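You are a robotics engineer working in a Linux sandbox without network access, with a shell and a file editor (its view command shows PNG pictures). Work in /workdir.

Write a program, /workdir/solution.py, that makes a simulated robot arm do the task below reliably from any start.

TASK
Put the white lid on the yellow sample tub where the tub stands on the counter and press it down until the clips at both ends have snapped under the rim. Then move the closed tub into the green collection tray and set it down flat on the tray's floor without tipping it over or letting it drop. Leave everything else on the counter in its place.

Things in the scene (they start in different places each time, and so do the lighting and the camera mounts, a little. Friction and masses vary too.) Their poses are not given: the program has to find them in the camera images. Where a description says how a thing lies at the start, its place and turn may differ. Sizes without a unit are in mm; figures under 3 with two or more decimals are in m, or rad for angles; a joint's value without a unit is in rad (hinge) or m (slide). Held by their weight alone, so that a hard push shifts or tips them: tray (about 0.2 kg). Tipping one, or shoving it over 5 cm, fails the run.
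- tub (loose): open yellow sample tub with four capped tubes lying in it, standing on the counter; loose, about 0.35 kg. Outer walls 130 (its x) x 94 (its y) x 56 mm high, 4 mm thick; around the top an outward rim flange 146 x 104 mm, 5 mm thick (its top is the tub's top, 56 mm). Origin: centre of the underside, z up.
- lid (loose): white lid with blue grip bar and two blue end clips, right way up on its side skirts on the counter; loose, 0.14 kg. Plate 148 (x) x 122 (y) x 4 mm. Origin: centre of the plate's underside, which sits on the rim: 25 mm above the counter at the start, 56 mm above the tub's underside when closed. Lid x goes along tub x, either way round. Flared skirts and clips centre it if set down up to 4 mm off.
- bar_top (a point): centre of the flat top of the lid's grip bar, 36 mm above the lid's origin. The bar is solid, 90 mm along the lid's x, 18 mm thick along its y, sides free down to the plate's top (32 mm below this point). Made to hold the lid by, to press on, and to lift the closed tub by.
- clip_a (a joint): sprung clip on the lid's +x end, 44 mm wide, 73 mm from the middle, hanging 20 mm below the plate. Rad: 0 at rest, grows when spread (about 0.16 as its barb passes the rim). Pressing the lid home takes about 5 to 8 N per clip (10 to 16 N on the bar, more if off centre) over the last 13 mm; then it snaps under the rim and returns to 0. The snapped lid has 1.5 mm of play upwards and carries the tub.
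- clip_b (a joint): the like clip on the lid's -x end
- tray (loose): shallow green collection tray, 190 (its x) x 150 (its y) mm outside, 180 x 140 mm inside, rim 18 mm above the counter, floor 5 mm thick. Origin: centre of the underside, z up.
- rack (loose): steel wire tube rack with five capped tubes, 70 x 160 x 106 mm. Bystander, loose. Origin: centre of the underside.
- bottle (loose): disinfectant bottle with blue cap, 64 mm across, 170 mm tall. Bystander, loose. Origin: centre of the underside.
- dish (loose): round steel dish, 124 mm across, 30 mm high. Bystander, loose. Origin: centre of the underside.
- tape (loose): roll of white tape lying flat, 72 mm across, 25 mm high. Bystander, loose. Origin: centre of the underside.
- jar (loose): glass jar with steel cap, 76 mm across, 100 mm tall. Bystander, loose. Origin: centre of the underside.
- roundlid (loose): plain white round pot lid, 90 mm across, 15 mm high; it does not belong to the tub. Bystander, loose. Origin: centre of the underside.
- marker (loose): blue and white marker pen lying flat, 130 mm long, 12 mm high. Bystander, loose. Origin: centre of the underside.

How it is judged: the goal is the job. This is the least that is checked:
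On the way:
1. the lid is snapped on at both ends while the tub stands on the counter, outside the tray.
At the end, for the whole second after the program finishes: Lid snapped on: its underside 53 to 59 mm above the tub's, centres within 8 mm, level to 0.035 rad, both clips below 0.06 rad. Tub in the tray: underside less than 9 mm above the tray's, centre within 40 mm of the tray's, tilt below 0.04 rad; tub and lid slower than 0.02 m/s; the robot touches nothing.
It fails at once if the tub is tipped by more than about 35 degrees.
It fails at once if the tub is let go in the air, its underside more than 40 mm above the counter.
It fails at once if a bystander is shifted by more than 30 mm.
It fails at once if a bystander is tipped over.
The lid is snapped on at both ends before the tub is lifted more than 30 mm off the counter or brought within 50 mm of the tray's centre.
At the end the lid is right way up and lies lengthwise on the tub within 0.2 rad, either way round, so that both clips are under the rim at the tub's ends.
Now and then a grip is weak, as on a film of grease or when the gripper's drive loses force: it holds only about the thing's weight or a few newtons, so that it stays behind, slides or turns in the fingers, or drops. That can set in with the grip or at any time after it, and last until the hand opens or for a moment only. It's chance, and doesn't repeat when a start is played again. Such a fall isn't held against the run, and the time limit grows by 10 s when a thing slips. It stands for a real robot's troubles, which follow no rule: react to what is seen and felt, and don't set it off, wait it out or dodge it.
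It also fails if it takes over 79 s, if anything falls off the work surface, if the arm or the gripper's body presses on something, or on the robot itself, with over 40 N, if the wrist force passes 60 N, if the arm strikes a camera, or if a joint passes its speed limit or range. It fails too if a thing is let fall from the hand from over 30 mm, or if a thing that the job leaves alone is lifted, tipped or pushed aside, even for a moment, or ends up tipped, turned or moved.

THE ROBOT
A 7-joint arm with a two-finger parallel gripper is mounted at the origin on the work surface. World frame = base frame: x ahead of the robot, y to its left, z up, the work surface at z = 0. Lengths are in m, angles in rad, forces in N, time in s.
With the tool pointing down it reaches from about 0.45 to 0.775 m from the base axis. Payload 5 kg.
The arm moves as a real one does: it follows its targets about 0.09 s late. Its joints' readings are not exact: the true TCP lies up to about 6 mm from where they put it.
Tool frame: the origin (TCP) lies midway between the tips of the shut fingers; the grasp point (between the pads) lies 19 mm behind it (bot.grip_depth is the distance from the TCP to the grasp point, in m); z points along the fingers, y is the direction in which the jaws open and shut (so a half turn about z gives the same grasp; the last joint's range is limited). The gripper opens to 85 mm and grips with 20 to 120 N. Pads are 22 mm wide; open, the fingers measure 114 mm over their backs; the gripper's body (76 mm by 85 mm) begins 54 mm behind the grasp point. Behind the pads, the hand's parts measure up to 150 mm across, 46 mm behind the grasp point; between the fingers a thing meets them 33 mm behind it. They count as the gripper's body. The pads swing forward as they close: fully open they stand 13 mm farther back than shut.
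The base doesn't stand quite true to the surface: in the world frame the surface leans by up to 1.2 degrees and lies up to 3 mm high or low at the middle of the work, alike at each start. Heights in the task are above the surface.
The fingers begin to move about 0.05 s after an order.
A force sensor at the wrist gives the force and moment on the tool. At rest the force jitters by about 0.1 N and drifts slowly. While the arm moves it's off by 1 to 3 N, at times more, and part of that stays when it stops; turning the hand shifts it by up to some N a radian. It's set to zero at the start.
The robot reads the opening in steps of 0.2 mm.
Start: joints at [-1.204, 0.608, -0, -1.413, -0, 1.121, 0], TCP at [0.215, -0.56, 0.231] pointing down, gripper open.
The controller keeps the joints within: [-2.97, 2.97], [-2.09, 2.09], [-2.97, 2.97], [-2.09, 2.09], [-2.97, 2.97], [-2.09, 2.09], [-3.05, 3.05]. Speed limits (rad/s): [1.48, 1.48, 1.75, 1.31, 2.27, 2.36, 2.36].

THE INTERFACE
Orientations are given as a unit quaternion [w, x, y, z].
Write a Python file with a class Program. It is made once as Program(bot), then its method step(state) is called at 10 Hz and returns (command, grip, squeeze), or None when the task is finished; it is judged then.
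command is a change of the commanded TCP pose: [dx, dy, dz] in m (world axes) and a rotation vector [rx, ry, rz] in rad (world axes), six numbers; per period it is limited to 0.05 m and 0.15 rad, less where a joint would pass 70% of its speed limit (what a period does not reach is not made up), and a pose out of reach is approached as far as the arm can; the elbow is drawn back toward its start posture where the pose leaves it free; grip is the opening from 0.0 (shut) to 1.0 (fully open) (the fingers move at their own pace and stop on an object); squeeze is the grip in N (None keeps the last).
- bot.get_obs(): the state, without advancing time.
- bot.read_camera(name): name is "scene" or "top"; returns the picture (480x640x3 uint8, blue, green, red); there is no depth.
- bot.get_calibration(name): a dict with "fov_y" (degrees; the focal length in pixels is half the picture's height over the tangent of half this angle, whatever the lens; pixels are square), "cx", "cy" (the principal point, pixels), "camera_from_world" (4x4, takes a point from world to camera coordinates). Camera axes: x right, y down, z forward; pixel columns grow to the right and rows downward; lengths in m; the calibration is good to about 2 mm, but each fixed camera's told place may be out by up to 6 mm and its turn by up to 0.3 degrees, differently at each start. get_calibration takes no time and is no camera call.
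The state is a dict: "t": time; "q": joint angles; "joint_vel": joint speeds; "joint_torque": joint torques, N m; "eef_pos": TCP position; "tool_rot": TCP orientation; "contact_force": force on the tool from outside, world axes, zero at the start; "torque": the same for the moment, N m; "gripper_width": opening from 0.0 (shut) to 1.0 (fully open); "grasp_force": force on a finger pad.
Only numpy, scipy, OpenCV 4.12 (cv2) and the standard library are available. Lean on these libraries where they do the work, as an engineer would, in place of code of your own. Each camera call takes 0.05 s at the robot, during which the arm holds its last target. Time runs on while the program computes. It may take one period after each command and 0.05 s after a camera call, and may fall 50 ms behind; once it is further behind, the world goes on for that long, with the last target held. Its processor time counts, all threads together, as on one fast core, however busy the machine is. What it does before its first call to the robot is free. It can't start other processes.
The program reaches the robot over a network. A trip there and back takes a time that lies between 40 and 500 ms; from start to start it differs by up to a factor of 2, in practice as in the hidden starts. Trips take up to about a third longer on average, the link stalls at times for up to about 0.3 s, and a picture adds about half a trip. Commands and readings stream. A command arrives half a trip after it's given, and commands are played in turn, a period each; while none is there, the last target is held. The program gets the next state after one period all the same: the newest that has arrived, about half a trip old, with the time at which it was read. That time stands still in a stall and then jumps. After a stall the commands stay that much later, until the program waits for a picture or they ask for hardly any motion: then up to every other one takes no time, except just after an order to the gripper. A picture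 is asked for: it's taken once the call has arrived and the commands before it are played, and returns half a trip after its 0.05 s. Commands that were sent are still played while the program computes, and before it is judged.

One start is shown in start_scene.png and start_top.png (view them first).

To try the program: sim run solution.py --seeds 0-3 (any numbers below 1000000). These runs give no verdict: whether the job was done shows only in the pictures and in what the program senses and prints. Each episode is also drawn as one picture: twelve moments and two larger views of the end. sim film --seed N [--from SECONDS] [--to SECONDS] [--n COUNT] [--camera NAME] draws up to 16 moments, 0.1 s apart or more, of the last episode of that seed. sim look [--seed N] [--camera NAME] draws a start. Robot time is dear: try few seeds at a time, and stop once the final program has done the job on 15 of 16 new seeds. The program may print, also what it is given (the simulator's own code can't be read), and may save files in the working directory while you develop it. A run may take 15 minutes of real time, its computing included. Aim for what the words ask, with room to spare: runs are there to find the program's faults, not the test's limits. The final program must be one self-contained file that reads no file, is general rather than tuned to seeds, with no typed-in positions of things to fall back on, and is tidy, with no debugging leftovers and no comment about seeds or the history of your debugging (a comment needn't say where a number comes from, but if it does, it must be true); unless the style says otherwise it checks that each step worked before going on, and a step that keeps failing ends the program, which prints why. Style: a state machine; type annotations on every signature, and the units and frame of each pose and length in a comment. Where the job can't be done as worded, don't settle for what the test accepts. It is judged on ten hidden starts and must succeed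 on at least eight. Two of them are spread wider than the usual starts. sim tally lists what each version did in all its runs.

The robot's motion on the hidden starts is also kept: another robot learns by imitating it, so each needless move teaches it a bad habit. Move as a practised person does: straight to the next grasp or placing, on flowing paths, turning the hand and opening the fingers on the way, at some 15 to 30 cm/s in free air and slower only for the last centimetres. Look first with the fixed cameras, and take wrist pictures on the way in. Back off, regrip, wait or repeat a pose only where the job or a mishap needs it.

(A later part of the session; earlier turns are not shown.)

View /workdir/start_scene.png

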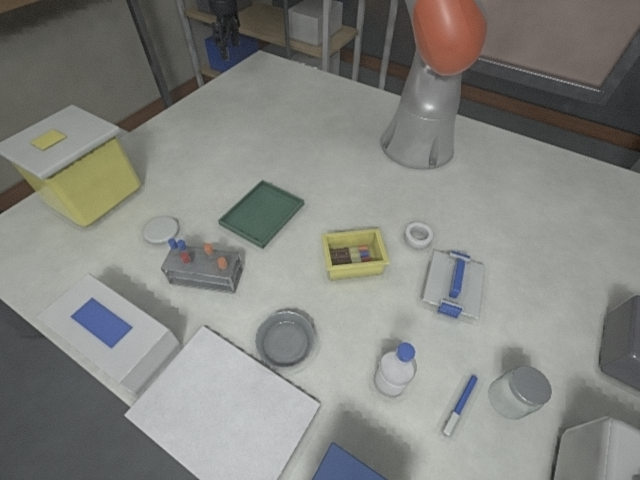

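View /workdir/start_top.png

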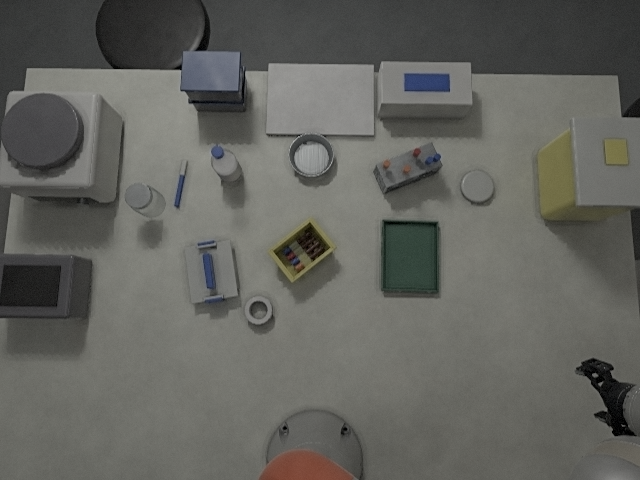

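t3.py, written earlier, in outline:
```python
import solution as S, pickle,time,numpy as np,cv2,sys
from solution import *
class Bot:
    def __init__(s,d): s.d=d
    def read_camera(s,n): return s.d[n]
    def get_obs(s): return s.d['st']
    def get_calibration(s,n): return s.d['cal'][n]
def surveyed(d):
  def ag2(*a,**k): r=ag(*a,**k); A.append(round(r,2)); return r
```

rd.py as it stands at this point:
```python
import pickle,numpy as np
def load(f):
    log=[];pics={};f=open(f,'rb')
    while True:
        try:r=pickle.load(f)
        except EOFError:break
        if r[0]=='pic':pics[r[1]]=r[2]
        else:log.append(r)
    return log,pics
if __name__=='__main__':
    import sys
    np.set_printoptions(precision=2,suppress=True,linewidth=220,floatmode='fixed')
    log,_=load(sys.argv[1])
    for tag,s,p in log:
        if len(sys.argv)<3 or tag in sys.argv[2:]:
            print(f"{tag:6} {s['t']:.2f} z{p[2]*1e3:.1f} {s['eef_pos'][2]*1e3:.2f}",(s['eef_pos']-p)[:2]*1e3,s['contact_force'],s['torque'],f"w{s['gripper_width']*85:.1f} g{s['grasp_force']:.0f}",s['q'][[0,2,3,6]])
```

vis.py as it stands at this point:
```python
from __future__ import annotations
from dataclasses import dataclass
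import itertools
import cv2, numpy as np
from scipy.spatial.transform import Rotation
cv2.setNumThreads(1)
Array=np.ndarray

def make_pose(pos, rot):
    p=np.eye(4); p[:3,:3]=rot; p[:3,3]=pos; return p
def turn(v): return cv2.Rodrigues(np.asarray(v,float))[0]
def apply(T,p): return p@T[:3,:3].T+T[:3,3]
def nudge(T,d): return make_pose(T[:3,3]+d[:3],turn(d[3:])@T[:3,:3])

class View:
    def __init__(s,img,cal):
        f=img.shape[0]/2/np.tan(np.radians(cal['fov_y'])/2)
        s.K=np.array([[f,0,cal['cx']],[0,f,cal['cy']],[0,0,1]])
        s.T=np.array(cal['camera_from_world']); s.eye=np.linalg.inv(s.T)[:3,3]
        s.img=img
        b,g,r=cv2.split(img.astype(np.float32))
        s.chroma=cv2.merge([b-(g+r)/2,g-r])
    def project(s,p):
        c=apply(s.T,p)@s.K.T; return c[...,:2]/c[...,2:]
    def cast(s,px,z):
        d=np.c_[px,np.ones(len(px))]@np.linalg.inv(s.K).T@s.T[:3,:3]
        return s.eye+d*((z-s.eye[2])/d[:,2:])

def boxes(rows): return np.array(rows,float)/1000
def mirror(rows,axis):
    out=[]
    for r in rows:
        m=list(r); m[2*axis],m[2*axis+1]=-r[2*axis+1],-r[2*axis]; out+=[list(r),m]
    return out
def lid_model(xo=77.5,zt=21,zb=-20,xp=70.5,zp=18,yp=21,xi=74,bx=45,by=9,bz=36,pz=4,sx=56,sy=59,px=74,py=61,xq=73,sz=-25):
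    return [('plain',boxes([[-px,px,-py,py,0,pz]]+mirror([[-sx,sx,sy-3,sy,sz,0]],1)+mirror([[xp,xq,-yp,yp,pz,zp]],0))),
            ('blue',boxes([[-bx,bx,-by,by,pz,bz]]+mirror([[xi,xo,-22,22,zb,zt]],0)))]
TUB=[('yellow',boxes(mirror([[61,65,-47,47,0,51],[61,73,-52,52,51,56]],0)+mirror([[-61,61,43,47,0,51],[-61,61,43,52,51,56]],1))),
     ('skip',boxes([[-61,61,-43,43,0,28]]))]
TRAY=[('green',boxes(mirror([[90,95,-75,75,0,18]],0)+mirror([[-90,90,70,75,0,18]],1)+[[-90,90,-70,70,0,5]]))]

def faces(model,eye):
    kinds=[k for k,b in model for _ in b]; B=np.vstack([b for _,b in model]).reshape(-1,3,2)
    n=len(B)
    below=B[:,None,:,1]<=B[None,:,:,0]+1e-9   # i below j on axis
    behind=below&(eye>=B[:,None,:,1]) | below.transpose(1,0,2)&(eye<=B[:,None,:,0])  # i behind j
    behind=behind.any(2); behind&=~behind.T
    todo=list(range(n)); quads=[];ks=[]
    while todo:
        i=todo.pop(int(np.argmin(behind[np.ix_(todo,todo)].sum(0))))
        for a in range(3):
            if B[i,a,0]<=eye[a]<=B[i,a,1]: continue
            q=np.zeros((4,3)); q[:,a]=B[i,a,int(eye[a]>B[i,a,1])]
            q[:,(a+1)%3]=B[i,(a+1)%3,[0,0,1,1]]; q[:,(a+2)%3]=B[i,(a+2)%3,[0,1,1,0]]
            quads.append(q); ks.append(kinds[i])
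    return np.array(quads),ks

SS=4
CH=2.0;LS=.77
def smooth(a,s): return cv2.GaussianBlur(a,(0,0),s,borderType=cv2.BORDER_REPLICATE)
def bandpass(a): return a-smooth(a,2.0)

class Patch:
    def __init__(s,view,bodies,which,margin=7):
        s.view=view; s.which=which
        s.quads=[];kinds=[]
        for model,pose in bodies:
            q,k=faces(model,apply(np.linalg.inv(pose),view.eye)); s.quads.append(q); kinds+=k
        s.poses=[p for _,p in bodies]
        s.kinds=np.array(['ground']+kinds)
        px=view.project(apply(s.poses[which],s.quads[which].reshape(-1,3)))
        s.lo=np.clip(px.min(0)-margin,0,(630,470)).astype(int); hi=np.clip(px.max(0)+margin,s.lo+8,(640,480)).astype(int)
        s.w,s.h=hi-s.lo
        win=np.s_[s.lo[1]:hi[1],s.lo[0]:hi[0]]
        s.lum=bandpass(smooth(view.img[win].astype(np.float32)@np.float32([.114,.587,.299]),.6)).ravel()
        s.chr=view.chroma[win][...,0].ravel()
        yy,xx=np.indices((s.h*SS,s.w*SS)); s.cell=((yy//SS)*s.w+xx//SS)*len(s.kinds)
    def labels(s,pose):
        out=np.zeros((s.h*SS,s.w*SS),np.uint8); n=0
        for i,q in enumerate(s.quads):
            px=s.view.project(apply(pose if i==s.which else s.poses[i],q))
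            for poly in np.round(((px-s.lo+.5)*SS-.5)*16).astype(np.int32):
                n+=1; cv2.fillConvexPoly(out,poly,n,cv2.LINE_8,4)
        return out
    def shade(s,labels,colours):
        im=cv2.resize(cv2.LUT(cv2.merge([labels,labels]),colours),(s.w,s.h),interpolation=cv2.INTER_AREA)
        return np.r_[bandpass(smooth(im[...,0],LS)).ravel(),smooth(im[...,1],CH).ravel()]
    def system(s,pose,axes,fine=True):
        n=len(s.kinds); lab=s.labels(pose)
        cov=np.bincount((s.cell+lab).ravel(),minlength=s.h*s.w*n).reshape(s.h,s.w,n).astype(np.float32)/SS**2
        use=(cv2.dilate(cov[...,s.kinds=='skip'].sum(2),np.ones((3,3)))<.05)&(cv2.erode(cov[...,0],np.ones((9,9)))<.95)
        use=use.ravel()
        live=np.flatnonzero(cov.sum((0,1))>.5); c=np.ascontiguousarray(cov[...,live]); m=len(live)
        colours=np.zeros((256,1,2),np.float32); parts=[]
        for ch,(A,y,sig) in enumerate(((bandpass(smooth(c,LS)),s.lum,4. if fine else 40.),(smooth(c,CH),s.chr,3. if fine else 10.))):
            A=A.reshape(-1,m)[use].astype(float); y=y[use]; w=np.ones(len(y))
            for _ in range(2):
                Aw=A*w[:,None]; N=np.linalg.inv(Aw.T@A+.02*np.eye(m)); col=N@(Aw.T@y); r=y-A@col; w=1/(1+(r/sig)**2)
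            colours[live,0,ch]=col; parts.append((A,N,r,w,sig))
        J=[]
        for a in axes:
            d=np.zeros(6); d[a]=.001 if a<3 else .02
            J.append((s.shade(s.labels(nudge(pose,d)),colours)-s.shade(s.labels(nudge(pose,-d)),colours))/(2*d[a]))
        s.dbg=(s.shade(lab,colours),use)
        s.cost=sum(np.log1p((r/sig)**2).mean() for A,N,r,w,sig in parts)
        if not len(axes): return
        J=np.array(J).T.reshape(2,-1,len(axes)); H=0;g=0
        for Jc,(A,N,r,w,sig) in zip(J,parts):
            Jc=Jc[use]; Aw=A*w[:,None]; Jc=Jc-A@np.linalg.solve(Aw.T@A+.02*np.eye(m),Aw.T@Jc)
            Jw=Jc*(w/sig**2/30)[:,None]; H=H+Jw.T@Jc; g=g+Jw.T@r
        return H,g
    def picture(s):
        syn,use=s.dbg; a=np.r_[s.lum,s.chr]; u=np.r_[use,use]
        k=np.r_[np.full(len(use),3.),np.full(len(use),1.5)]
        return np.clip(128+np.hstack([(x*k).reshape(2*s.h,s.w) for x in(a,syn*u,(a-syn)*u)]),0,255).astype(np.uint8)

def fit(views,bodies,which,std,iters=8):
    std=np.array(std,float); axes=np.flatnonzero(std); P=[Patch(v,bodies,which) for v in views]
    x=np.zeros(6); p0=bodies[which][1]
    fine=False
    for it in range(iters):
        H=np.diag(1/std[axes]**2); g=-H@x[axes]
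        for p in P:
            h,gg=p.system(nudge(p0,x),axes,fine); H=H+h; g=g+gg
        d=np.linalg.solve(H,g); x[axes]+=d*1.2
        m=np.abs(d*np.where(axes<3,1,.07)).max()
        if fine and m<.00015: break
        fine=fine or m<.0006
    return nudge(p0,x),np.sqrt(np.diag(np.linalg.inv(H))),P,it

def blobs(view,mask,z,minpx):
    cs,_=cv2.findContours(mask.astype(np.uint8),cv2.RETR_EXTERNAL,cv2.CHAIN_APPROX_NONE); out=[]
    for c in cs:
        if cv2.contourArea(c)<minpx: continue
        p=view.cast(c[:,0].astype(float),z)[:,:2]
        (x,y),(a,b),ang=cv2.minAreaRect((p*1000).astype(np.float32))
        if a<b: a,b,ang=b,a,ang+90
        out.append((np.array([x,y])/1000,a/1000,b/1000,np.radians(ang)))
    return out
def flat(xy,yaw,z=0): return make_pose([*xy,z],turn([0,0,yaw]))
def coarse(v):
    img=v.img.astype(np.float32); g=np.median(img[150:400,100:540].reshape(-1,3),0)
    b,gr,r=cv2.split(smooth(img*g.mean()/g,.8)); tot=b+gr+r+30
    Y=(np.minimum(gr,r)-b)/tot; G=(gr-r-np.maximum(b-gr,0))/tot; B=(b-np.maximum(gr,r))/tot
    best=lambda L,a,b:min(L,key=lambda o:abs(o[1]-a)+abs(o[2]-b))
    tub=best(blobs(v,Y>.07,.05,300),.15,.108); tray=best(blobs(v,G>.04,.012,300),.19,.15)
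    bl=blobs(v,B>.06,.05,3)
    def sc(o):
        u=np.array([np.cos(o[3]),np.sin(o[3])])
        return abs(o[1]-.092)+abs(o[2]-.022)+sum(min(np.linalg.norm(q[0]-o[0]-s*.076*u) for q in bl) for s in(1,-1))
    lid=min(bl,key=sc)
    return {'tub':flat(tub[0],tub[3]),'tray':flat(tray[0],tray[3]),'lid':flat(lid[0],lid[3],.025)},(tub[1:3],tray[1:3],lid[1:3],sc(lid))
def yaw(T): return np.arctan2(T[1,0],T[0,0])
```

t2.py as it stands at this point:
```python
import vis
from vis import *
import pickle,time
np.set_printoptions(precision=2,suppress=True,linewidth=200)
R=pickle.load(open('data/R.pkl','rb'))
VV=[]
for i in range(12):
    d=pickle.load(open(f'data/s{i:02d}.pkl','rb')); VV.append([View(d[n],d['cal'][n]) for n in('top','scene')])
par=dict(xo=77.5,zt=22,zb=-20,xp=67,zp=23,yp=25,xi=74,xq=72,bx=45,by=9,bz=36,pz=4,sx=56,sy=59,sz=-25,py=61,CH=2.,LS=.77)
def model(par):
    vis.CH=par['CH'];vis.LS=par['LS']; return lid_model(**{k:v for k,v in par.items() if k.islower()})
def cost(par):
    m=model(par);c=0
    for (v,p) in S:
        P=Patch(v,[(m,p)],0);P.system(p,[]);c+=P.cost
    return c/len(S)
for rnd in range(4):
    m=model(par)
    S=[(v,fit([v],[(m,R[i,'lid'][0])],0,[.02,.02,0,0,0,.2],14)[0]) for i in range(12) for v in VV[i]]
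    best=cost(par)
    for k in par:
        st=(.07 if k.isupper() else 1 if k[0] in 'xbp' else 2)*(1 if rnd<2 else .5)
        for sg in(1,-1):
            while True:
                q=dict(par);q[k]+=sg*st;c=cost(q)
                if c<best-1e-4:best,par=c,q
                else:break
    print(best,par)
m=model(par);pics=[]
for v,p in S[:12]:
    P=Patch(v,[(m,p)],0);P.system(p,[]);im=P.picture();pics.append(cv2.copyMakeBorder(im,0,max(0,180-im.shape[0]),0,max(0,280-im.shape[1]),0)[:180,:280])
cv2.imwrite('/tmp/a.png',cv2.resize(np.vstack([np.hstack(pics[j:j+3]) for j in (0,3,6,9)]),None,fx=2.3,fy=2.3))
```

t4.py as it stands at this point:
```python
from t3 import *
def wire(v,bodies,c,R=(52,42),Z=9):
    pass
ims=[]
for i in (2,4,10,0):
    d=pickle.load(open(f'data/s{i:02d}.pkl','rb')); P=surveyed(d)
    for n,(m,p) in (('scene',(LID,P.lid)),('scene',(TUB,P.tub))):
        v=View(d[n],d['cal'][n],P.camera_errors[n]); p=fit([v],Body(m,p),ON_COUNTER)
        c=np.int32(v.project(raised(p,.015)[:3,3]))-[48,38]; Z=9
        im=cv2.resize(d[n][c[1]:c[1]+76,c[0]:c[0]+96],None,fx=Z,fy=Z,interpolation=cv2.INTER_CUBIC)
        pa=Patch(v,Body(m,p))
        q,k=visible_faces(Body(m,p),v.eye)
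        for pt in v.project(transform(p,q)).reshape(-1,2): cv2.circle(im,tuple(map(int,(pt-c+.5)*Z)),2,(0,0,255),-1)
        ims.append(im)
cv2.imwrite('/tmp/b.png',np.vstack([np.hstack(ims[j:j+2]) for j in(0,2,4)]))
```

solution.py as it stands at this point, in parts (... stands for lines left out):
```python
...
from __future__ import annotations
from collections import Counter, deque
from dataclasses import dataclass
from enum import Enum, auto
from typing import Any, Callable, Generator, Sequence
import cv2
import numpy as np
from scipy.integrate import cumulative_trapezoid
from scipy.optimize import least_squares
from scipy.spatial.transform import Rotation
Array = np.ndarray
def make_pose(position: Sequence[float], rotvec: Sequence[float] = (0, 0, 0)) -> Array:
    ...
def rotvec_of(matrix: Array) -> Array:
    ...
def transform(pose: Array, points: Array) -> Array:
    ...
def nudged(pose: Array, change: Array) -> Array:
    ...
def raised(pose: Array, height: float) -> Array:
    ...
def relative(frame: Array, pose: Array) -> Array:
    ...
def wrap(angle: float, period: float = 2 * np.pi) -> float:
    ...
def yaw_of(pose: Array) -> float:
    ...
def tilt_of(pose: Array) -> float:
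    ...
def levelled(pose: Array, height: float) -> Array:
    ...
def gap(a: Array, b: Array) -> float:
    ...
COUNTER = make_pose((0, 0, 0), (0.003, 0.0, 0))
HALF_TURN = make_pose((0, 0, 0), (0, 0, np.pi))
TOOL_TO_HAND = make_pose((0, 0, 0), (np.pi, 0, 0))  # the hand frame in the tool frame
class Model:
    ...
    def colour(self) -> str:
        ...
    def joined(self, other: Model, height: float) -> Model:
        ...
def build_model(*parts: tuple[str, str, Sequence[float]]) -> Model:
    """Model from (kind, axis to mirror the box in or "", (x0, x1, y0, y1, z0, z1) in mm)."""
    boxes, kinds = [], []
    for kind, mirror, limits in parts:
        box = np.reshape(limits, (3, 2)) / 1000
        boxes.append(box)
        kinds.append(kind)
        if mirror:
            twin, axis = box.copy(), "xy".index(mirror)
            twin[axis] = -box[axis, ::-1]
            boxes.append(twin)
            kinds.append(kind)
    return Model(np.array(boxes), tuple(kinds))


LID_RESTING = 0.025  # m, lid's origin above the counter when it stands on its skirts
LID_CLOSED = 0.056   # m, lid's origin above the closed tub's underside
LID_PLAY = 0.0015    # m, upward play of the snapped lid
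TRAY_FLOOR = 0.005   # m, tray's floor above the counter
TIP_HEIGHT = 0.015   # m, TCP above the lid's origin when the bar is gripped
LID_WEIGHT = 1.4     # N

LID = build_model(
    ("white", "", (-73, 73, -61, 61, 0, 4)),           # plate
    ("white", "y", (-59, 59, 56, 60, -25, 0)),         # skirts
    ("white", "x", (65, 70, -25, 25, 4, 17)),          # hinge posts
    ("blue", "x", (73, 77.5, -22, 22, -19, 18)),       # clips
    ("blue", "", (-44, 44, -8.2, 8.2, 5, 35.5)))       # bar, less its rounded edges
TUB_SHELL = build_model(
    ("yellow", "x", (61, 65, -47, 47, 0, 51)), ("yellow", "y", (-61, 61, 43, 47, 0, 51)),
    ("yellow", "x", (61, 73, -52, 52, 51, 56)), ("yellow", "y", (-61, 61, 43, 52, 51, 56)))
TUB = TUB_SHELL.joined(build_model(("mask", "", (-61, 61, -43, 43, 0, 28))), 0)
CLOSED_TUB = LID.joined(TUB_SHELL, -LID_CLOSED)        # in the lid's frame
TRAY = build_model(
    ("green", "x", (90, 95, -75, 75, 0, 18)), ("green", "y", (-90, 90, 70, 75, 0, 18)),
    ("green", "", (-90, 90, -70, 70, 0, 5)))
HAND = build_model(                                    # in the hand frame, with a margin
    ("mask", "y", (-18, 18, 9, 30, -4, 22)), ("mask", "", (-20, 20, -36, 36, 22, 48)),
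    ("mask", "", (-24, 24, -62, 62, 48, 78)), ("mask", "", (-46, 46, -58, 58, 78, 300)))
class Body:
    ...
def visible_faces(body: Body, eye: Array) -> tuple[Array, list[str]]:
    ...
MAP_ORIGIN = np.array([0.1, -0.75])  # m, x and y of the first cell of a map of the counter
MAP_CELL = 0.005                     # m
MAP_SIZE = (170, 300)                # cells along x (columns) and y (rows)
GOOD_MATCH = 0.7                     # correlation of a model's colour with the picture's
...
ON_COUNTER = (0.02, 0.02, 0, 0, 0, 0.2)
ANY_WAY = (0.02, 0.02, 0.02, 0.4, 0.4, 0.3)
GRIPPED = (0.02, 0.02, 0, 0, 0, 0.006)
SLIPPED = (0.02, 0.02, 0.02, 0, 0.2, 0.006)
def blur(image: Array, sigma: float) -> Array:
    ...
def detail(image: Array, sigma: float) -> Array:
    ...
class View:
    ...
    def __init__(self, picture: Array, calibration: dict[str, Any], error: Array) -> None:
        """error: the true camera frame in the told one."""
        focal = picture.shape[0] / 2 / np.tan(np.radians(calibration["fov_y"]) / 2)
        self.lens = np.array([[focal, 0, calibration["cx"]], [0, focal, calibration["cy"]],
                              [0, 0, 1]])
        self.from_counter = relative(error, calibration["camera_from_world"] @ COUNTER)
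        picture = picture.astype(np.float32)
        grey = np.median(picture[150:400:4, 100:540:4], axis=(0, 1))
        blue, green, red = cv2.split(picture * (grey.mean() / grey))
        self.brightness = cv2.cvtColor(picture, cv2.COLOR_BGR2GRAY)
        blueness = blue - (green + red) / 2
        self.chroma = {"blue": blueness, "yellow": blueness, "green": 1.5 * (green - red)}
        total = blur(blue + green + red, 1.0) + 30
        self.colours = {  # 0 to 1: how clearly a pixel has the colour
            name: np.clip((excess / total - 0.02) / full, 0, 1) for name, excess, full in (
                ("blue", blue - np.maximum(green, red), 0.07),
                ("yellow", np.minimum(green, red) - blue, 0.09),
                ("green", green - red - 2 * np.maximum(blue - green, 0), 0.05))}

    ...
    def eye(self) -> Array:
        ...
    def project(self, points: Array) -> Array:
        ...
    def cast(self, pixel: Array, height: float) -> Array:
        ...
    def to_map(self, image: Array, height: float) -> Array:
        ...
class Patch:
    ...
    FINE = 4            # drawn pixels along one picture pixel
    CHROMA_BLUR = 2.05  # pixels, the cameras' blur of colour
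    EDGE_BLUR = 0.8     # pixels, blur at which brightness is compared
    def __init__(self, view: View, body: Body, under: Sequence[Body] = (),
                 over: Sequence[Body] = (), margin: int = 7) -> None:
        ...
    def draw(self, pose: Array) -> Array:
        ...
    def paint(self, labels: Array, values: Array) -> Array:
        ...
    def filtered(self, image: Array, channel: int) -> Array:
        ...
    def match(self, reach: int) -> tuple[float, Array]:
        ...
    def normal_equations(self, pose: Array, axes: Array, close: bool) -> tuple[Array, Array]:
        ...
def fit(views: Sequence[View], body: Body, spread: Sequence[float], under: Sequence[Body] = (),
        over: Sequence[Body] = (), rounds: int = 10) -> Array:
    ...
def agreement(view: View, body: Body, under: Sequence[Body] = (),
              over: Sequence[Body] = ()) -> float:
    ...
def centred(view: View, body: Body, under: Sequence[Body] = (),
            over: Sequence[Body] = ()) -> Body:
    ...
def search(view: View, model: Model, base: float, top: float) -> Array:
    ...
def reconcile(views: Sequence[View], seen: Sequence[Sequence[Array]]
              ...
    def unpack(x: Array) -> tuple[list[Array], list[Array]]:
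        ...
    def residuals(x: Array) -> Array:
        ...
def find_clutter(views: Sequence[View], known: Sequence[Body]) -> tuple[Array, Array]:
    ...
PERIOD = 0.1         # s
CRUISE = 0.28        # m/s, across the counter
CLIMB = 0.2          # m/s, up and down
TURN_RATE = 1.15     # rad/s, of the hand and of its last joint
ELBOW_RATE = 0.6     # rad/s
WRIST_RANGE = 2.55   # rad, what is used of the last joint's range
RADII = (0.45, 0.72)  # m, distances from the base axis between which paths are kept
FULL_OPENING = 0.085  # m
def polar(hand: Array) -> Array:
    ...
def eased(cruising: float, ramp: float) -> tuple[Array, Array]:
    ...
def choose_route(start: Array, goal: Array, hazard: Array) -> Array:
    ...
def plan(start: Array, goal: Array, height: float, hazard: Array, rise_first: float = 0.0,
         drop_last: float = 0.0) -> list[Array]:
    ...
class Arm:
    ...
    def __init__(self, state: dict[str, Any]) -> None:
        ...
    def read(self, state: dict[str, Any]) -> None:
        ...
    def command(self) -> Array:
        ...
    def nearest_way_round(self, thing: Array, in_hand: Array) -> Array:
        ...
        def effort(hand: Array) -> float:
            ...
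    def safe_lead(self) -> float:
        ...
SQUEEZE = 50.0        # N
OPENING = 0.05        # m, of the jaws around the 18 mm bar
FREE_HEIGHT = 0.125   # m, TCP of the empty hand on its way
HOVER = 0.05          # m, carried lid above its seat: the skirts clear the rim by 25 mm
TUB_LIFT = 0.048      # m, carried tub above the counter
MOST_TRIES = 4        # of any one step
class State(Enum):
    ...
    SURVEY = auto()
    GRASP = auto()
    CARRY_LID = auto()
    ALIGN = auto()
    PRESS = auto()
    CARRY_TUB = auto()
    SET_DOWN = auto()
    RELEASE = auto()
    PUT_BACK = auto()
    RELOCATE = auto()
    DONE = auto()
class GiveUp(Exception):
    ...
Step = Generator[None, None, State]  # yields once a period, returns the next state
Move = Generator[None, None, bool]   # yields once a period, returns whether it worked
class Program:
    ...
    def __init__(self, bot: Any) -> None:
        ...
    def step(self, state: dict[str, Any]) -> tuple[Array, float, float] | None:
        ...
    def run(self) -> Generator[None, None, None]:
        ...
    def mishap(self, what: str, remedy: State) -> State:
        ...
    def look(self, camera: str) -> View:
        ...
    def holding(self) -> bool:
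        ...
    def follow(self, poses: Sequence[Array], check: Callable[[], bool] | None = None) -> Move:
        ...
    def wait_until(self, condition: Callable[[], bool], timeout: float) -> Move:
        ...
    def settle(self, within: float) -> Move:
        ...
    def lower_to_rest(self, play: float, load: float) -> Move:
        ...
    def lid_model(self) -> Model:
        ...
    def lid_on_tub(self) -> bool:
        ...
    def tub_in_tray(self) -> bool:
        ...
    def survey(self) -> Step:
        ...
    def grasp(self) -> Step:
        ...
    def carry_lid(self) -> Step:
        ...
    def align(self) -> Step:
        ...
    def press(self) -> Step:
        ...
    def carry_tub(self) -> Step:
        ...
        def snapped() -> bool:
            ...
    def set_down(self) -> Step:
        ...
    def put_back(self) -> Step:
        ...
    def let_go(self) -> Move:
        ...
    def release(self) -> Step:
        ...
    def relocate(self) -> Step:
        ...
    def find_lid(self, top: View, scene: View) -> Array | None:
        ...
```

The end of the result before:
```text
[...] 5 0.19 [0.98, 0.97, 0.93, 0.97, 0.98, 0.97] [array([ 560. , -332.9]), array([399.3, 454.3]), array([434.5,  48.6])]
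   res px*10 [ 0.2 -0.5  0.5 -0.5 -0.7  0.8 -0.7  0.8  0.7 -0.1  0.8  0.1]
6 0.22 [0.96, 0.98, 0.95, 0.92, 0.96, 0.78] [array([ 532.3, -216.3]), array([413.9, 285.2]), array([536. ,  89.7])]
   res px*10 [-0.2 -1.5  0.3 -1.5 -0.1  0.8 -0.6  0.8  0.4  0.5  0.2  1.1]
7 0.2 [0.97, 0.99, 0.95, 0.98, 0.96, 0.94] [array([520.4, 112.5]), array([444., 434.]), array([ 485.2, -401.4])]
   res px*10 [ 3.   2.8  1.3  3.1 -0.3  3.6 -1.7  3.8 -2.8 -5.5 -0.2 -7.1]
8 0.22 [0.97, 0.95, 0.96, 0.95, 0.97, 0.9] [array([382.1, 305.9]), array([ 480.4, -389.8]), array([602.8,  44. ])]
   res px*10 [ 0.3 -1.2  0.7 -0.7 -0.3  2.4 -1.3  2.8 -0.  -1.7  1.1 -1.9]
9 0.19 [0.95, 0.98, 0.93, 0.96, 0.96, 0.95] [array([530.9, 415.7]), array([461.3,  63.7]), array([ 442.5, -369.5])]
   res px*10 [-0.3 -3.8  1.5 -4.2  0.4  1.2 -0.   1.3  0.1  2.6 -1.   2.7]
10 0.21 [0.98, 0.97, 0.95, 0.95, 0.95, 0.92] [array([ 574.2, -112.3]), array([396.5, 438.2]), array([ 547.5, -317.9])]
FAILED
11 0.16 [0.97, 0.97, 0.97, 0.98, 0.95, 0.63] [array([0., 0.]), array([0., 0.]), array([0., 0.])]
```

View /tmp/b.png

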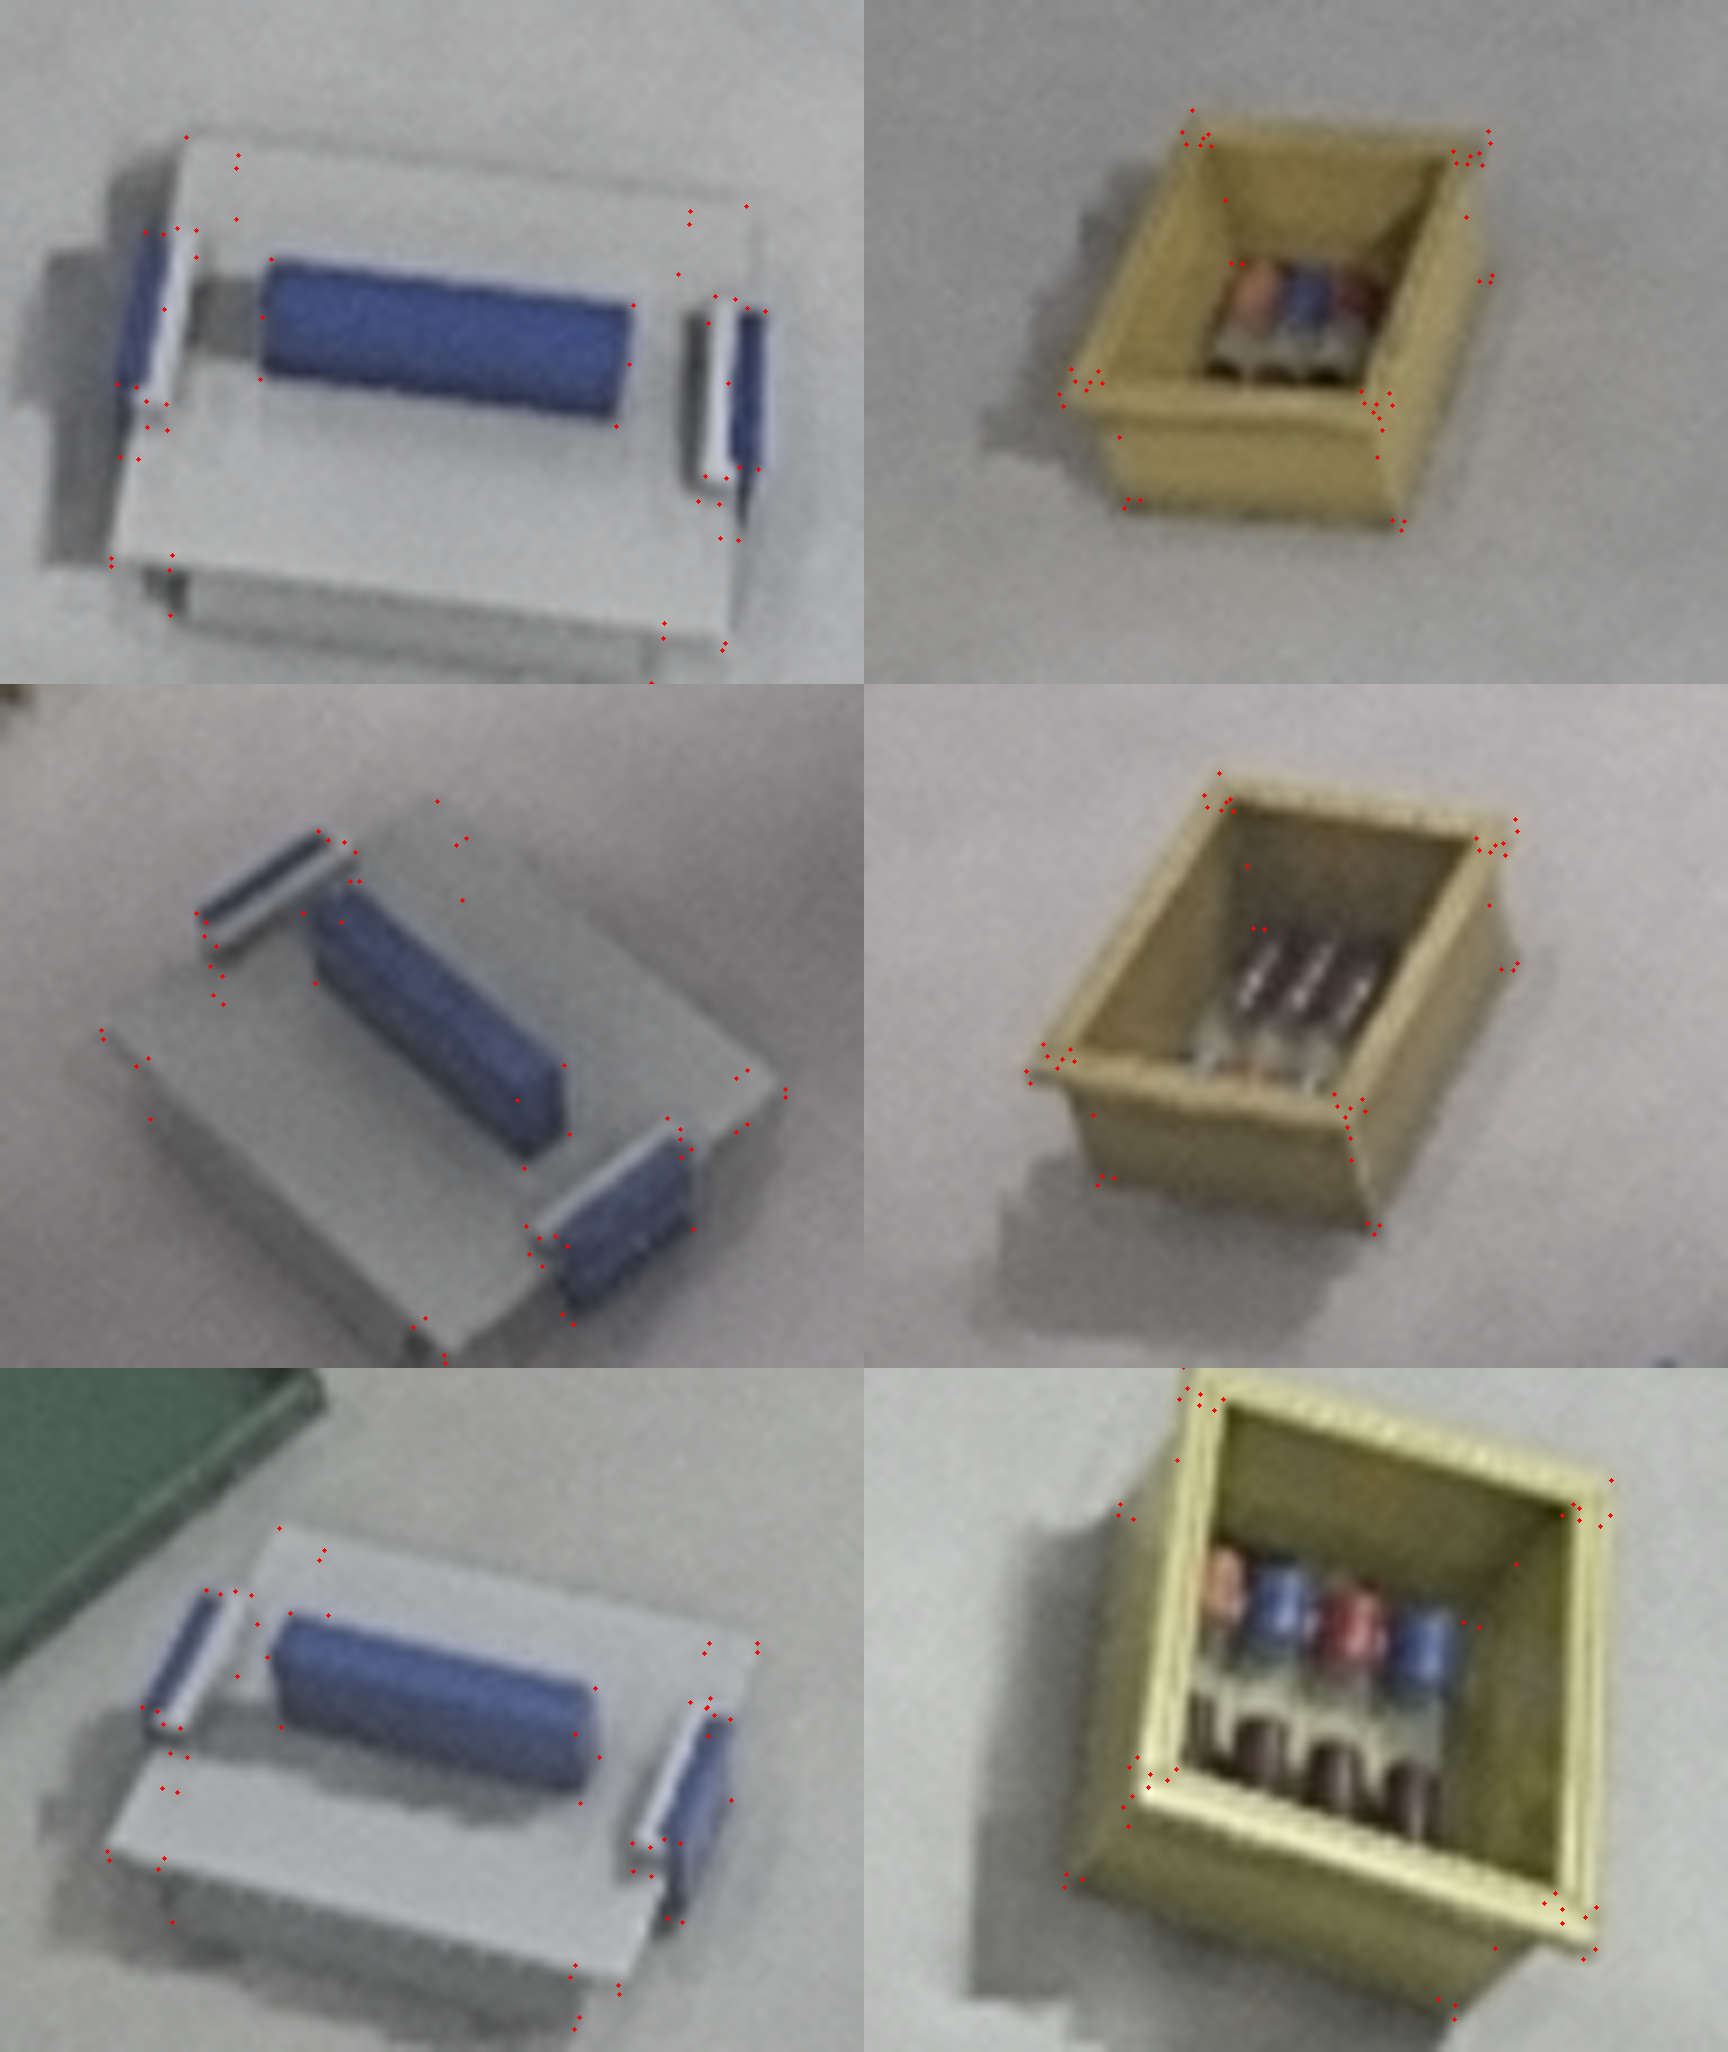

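```bash
cd /workdir; python3 - <<'E'
import re
s=open('vis.py').read()
s=s.replace("pz=4,sx","pz=4,bb=4,sx").replace("-by,by,pz,bz","-by,by,bb,bz")
open('vis.py','w').write(s)
s=open('t2.py').read()
s=re.sub(r"\npar=.*","\npar=dict(xo=77.5,zt=15.5,zb=-21,xp=65,zp=14.5,yp=25,xi=73,xq=70,bx=44,by=8.2,bz=35,bb=4.5,CH=2.05,LS=.8)",s)
s=s.replace("lid_model(**","lid_model(sx=59,sy=60,**").replace("(1 if rnd<2 else .5)",".5")
open('t2.py','w').write(s)
E
OPENBLAS_NUM_THREADS=1 python3 t2.py
python3 - <<'E'
from t3 import *
ims=[]
for i in (2,6,11,8):
    d=pickle.load(open(f'data/s{i:02d}.pkl','rb')); t=View(d['top'],d['cal']['top'],np.eye(4)); p=search(t,TRAY,0,.012)
    for n in('top','scene'):
        v=View(d[n],d['cal'][n],np.eye(4));c=np.int32(v.project(p[:3,3]))-60;w=np.s_[c[1]:c[1]+120,c[0]:c[0]+120]
        print(d[n][c[1]+60,c[0]+60])
        ims.append(np.vstack([d[n][w]]+[cv2.cvtColor(np.uint8(np.clip(x[w],0,255)),cv2.COLOR_GRAY2BGR) for x in(v.colours['green']*255,v.chroma['green']*3+60)]))
cv2.imwrite('/tmp/b.png',cv2.resize(np.hstack(ims),None,fx=2,fy=2))
E
```

View /tmp/b.png

```text
0.563376362940749 {'xo': 77.5, 'zt': 16.5, 'zb': -21, 'xp': 65.5, 'zp': 14.5, 'yp': 24.0, 'xi': 72.5, 'xq': 69.5, 'bx': 44, 'by': 8.2, 'bz': 35, 'bb': 6.0, 'CH': 2.05, 'LS': 0.765}
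0.5611150479454884 {'xo': 77.5, 'zt': 16.5, 'zb': -21, 'xp': 65.5, 'zp': 14.5, 'yp': 24.0, 'xi': 72.5, 'xq': 69.5, 'bx': 44, 'by': 8.2, 'bz': 35, 'bb': 6.0, 'CH': 2.085, 'LS': 0.765}
0.5611089740881353 {'xo': 77.5, 'zt': 16.5, 'zb': -21, 'xp': 65.5, 'zp': 14.5, 'yp': 24.0, 'xi': 72.5, 'xq': 69.5, 'bx': 44, 'by': 8.2, 'bz': 35, 'bb': 6.0, 'CH': 2.085, 'LS': 0.765}
0.5611089740881353 {'xo': 77.5, 'zt': 16.5, 'zb': -21, 'xp': 65.5, 'zp': 14.5, 'yp': 24.0, 'xi': 72.5, 'xq': 69.5, 'bx': 44, 'by': 8.2, 'bz': 35, 'bb': 6.0, 'CH': 2.085, 'LS': 0.765}
[88 95 86]
[79 90 69]
[72 81 67]
[120 127 113]
[40 47 37]
[100 103  95]
[51 59 47]
[81 88 73]
```

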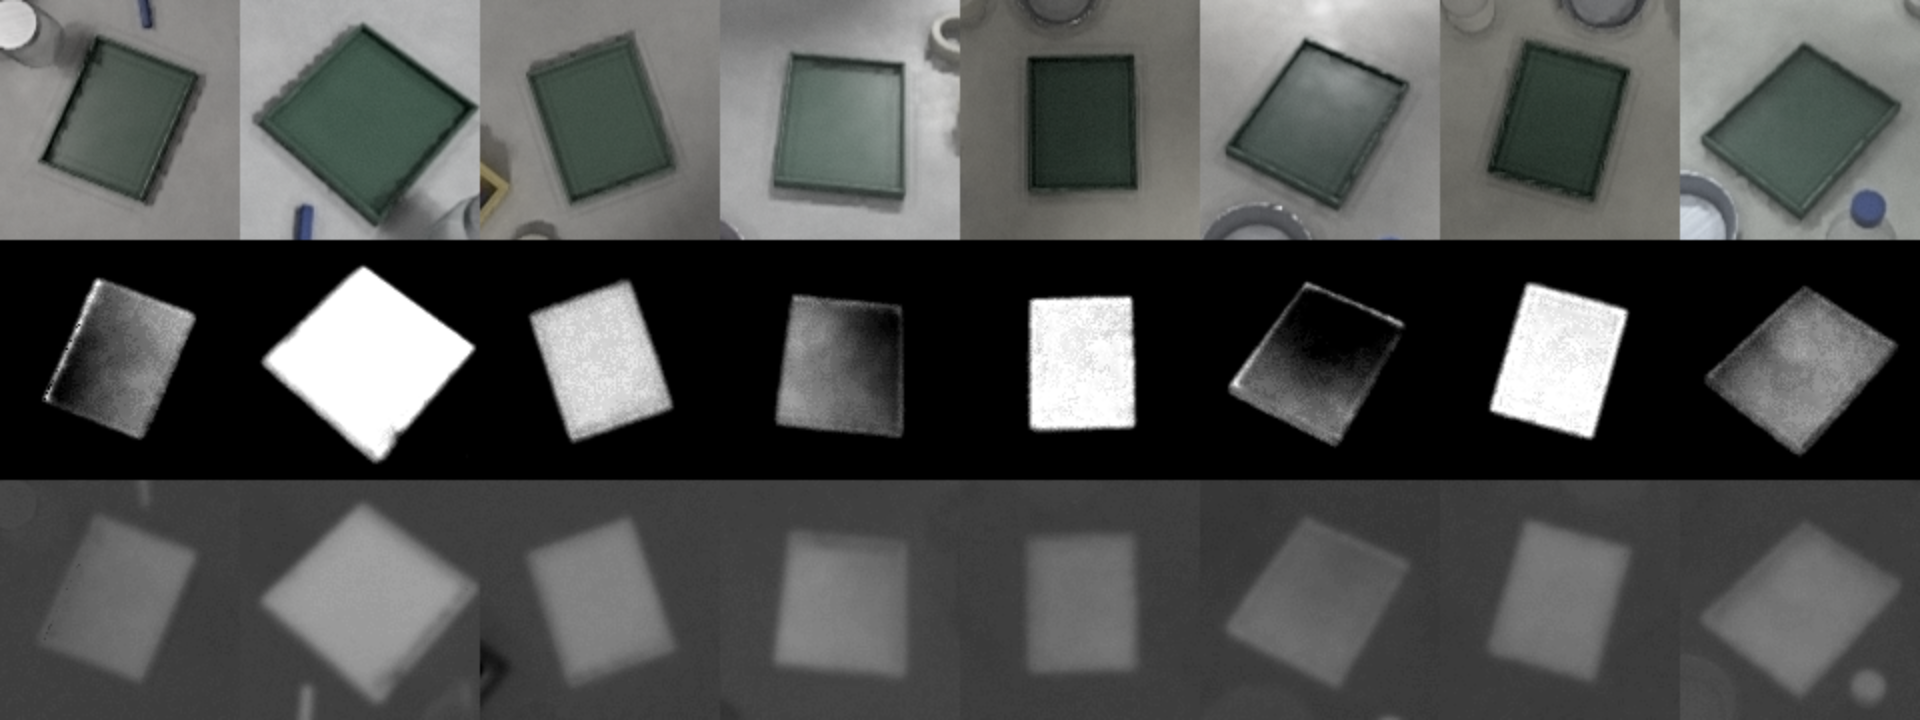

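```bash
cd /workdir; python3 - <<'E'
s=open('solution.py').read()
a=s.index("        self.colours = {");b=s.index("    @property\n    def eye")
s=s[:a]+'''        greenness = green - red - 2 * np.maximum(blue - green, 0) - np.maximum(red - blue, 0)
        self.colours = {  # 0 to 1: how clearly a pixel has the colour
            name: np.clip((excess / total - faint) / (clear - faint), 0, 1)
            for name, excess, faint, clear in (
                ("blue", blue - np.maximum(green, red), 0.02, 0.08),
                ("yellow", np.minimum(green, red) - blue, 0.02, 0.1),
                ("green", greenness, 0.006, 0.022))}

'''+s[b:]
s=s.replace("1.5 * (green - red)","3 * (green - red)")
s=s.replace("(65, 70, -25, 25, 4, 17)),  ","(65, 70, -24, 24, 4, 14.5)),").replace("(73, 77.5, -22, 22, -19, 18)),  ","(73, 77.5, -22, 22, -21, 16.5)),").replace("8.2, 5, 35.5)))","8.2, 6, 35)))  ")
open('solution.py','w').write(s)
E
OPENBLAS_NUM_THREADS=1 python3 t3.py
cat > t5.py <<'E'
from t3 import *
from rd import load
import glob
for f in sorted(glob.glob('data/run*.pkl')):
    log,p=load(f); P=surveyed(p['start']); print(f,P.lid[:2,3]*1e3,P.tub[:2,3]*1e3)
    for k in ('grasp','hover','pressed','lifted','overtray'):
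        if k not in p: continue
        d=p[k];v=View(d['scene'],d['cal']['scene'],P.camera_errors['scene']);hand=Arm(d['st']).pose
        und=[Body(TUB,P.tub)] if k=='hover' else [Body(TRAY,P.tray)]
        m=(LID if k in('grasp','hover') else CLOSED_TUB).joined(HAND,TIP_HEIGHT)
        t=time.process_time()
        b=centred(v,Body(m,hand@make_pose((0,0,-.015))),und); a=fit([v],b,GRIPPED,und); l=fit([v],Body(m,a),SLIPPED,und)
        s=relative(a,l)
        print(' ',k,'inhand',relative(hand,a)[:3,3]*1e3,'world',(a-hand)[:2,3]*1e3,'free',s[:3,3]*1e3,rotvec_of(s)*1e3,'vs tub',relative(P.tub,a)[:3,3]*1e3,round(agreement(v,Body(m,a),und),2),round(time.process_time()-t,2))
E
OPENBLAS_NUM_THREADS=1 python3 t5.py
```

```text
   res px*10 [ 1.3 -3.4  3.1 -2.7 -0.1  2.  -0.9  2.8 -1.1  0.6 -1.2  0.1]
0 0.21 [0.96, 0.97, 0.96, 0.98, 0.98, 0.99] [array([485.3,  11.3]), array([391.1, 238.4]), array([ 389.6, -438.8])]
   res px*10 [ 1.3 -0.7  2.  -0.5 -1.9  3.4 -2.6  3.   0.  -2.5  1.5 -3.5]
1 0.21 [0.96, 0.94, 0.96, 0.98, 0.97, 0.97] [array([533.2, 338.5]), array([418.8,  83.9]), array([ 384.9, -214.5])]
   res px*10 [ 0.6 -2.1  1.4 -1.6 -0.7  0.5 -0.8  0.   0.3  1.3 -0.   1.3]
2 0.22 [0.96, 0.96, 0.97, 0.97, 0.99, 0.99] [array([648.9,  96.6]), array([ 418.1, -402.4]), array([554.8, 351.8])]
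   res px*10 [-1.  -1.  -0.3 -1.6  1.1  0.6  0.7  0.9 -0.1  0.3 -0.3  0.2]
3 0.21 [0.97, 0.97, 0.94, 0.98, 0.97, 0.98] [array([541.6,  60.5]), array([443.2, 257.8]), array([ 386.6, -331.4])]
   res px*10 [-0.2 -3.3  1.4 -3.3  0.4  1.2  0.2  2.1 -0.4  2.1 -0.9  1.9]
4 0.22 [0.96, 0.95, 0.96, 0.95, 0.98, 0.99] [array([579.1, -69.1]), array([ 445.6, -327.4]), array([527.7, 367.8])]
   res px*10 [ 1.6 -1.2  2.1  0.6  1.1  1.1  0.4  1.3 -3.5  0.1 -2.8 -1.5]
5 0.2 [0.97, 0.96, 0.94, 0.98, 0.97, 0.99] [array([ 559.8, -333.1]), array([399.5, 454.3]), array([434.3,  48.8])]
   res px*10 [ 0.6 -0.3  0.7  0.1 -0.3  0.6 -0.5  0.6 -0.2 -0.1 -0.  -0.1]
6 0.21 [0.96, 0.98, 0.96, 0.92, 0.98, 0.98] [array([ 532.2, -216.3]), array([414.1, 285.6]), array([535.7,  90.2])]
   res px*10 [-0.1 -0.8  0.1 -0.7 -0.1  0.4 -0.5  0.4  0.4  0.3  0.2  0.8]
7 0.22 [0.96, 0.98, 0.96, 0.98, 0.98, 0.99] [array([520. , 112.5]), array([443.8, 434. ]), array([ 484.8, -401.2])]
   res px*10 [ 3.5  3.   1.7  3.3  0.1  3.6 -1.4  4.1 -3.8 -5.6 -1.  -7.6]
8 0.23 [0.97, 0.95, 0.97, 0.95, 0.98, 0.97] [array([381.1, 306.5]), array([ 480.6, -389.1]), array([603.3,  44. ])]
   res px*10 [-0.  -0.5  0.3 -0.1  0.1  1.3 -0.4  1.9 -0.1 -1.3  0.8 -1.5]
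9 0.21 [0.94, 0.98, 0.94, 0.97, 0.98, 0.99] [array([530.3, 416.1]), array([461.1,  63.7]), array([ 442.6, -369.4])]
   res px*10 [ 1.5 -3.5  3.  -2.8  0.2  1.1  0.1  1.3 -1.4  2.3 -2.1  1.1]
10 0.22 [0.97, 0.98, 0.96, 0.96, 0.98, 0.99] [array([ 573.5, -113.3]), array([396.3, 437.5]), array([ 546.6, -320.3])]
   res px*10 [ 2.9  3.2  0.8  3.  -0.   2.8 -1.3  3.9 -3.5 -5.4 -0.1 -7.2]
11 0.18 [0.96, 0.96, 0.98, 0.99, 0.97, 0.95] [array([505.7, 279.6]), array([ 330.4, -401.3]), array([586.3,  17.6])]
data/run-2905.pkl [485.3  11.3] [391.  238.4]
  grasp inhand [ -2.4  -4.7 -15. ] world [-5.3 -0.7] free [-0.5 -2.2 -2.9] [-0.   4.   1.1] vs tub [-238.8  -52.7   25.1] 0.89 0.08
  hover inhand [  1.7   1.9 -15. ] world [-2.2  1.3] free [ 0.3  0.1 -0.3] [-0.   4.3  0.4] vs tub [ 3.3 -7.  99.3] 0.91 0.09
  pressed inhand [  1.9   0.1 -15. ] world [-0.4  1.8] free [-0.4 -1.6  2.3] [ -0.  -18.9   1. ] vs tub [ 0.5  2.3 56.6] 0.89 0.1
  lifted inhand [  1.5  -0.9 -15. ] world [0.6 1.6] free [-0.  -0.2 -0.1] [ -0.  -11.2   0.7] vs tub [  0.1   1.6 104.2] 0.9 0.07
  overtray inhand [  0.6  -4.6 -15. ] world [-1.6 -4.4] free [0.4 1.8 1.4] [-0.   6.4 -0.1] vs tub [-665.6  118.4  106.1] 0.9 0.12
data/run-4086.pkl [649.1  96.6] [ 418.1 -402.4]
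  grasp inhand [ -2.2   4.5 -15. ] world [3.5 3.5] free [-0.2 -1.1 -2.6] [-0.   8.9  1.4] vs tub [408.5 375.5  24.8] 0.9 0.06
  hover inhand [  8.5   4.3 -15. ] world [6.3 7.1] free [3.  1.5 2.3] [-0.  -7.   0.6] vs tub [ 12.2   1.2 101.2] 0.97 0.09
data/run-687.pkl [533.5 338.5] [419.1  84.1]
  grasp inhand [ -5.6   2.6 -15. ] world [-2.1 -5.9] free [-0.2 -0.  -0.1] [ 0.  -3.7  0.7] vs tub [ 98.3 259.9  24.1] 0.92 0.07
  hover inhand [-16.3   3.6 -15. ] world [-16.1   4.2] free [-0.2 -0.2 -1.7] [ -0.  -19.1   0.9] vs tub [-19.2   8.7  99.7] 0.98 0.13
  pressed inhand [-15.8   3.7 -15. ] world [-15.5   4.8] free [ 7.8  2.7 13.3] [-0.  67.2  0.7] vs tub [-1.1  1.3 54.1] 0.97 0.11
  lifted inhand [-16.2   3.7 -15. ] world [-15.9   4.8] free [2.9 1.  4.4] [-0.  18.5  1.1] vs tub [ -1.9   1.5 104.6] 0.96 0.09
  overtray inhand [-15.9   2.  -15. ] world [-15.9   1.5] free [-0.8 -0.3 -1.3] [  0.  -12.2  -0.1] vs tub [ -39.2 -299.   105.5] 0.96 0.1
```

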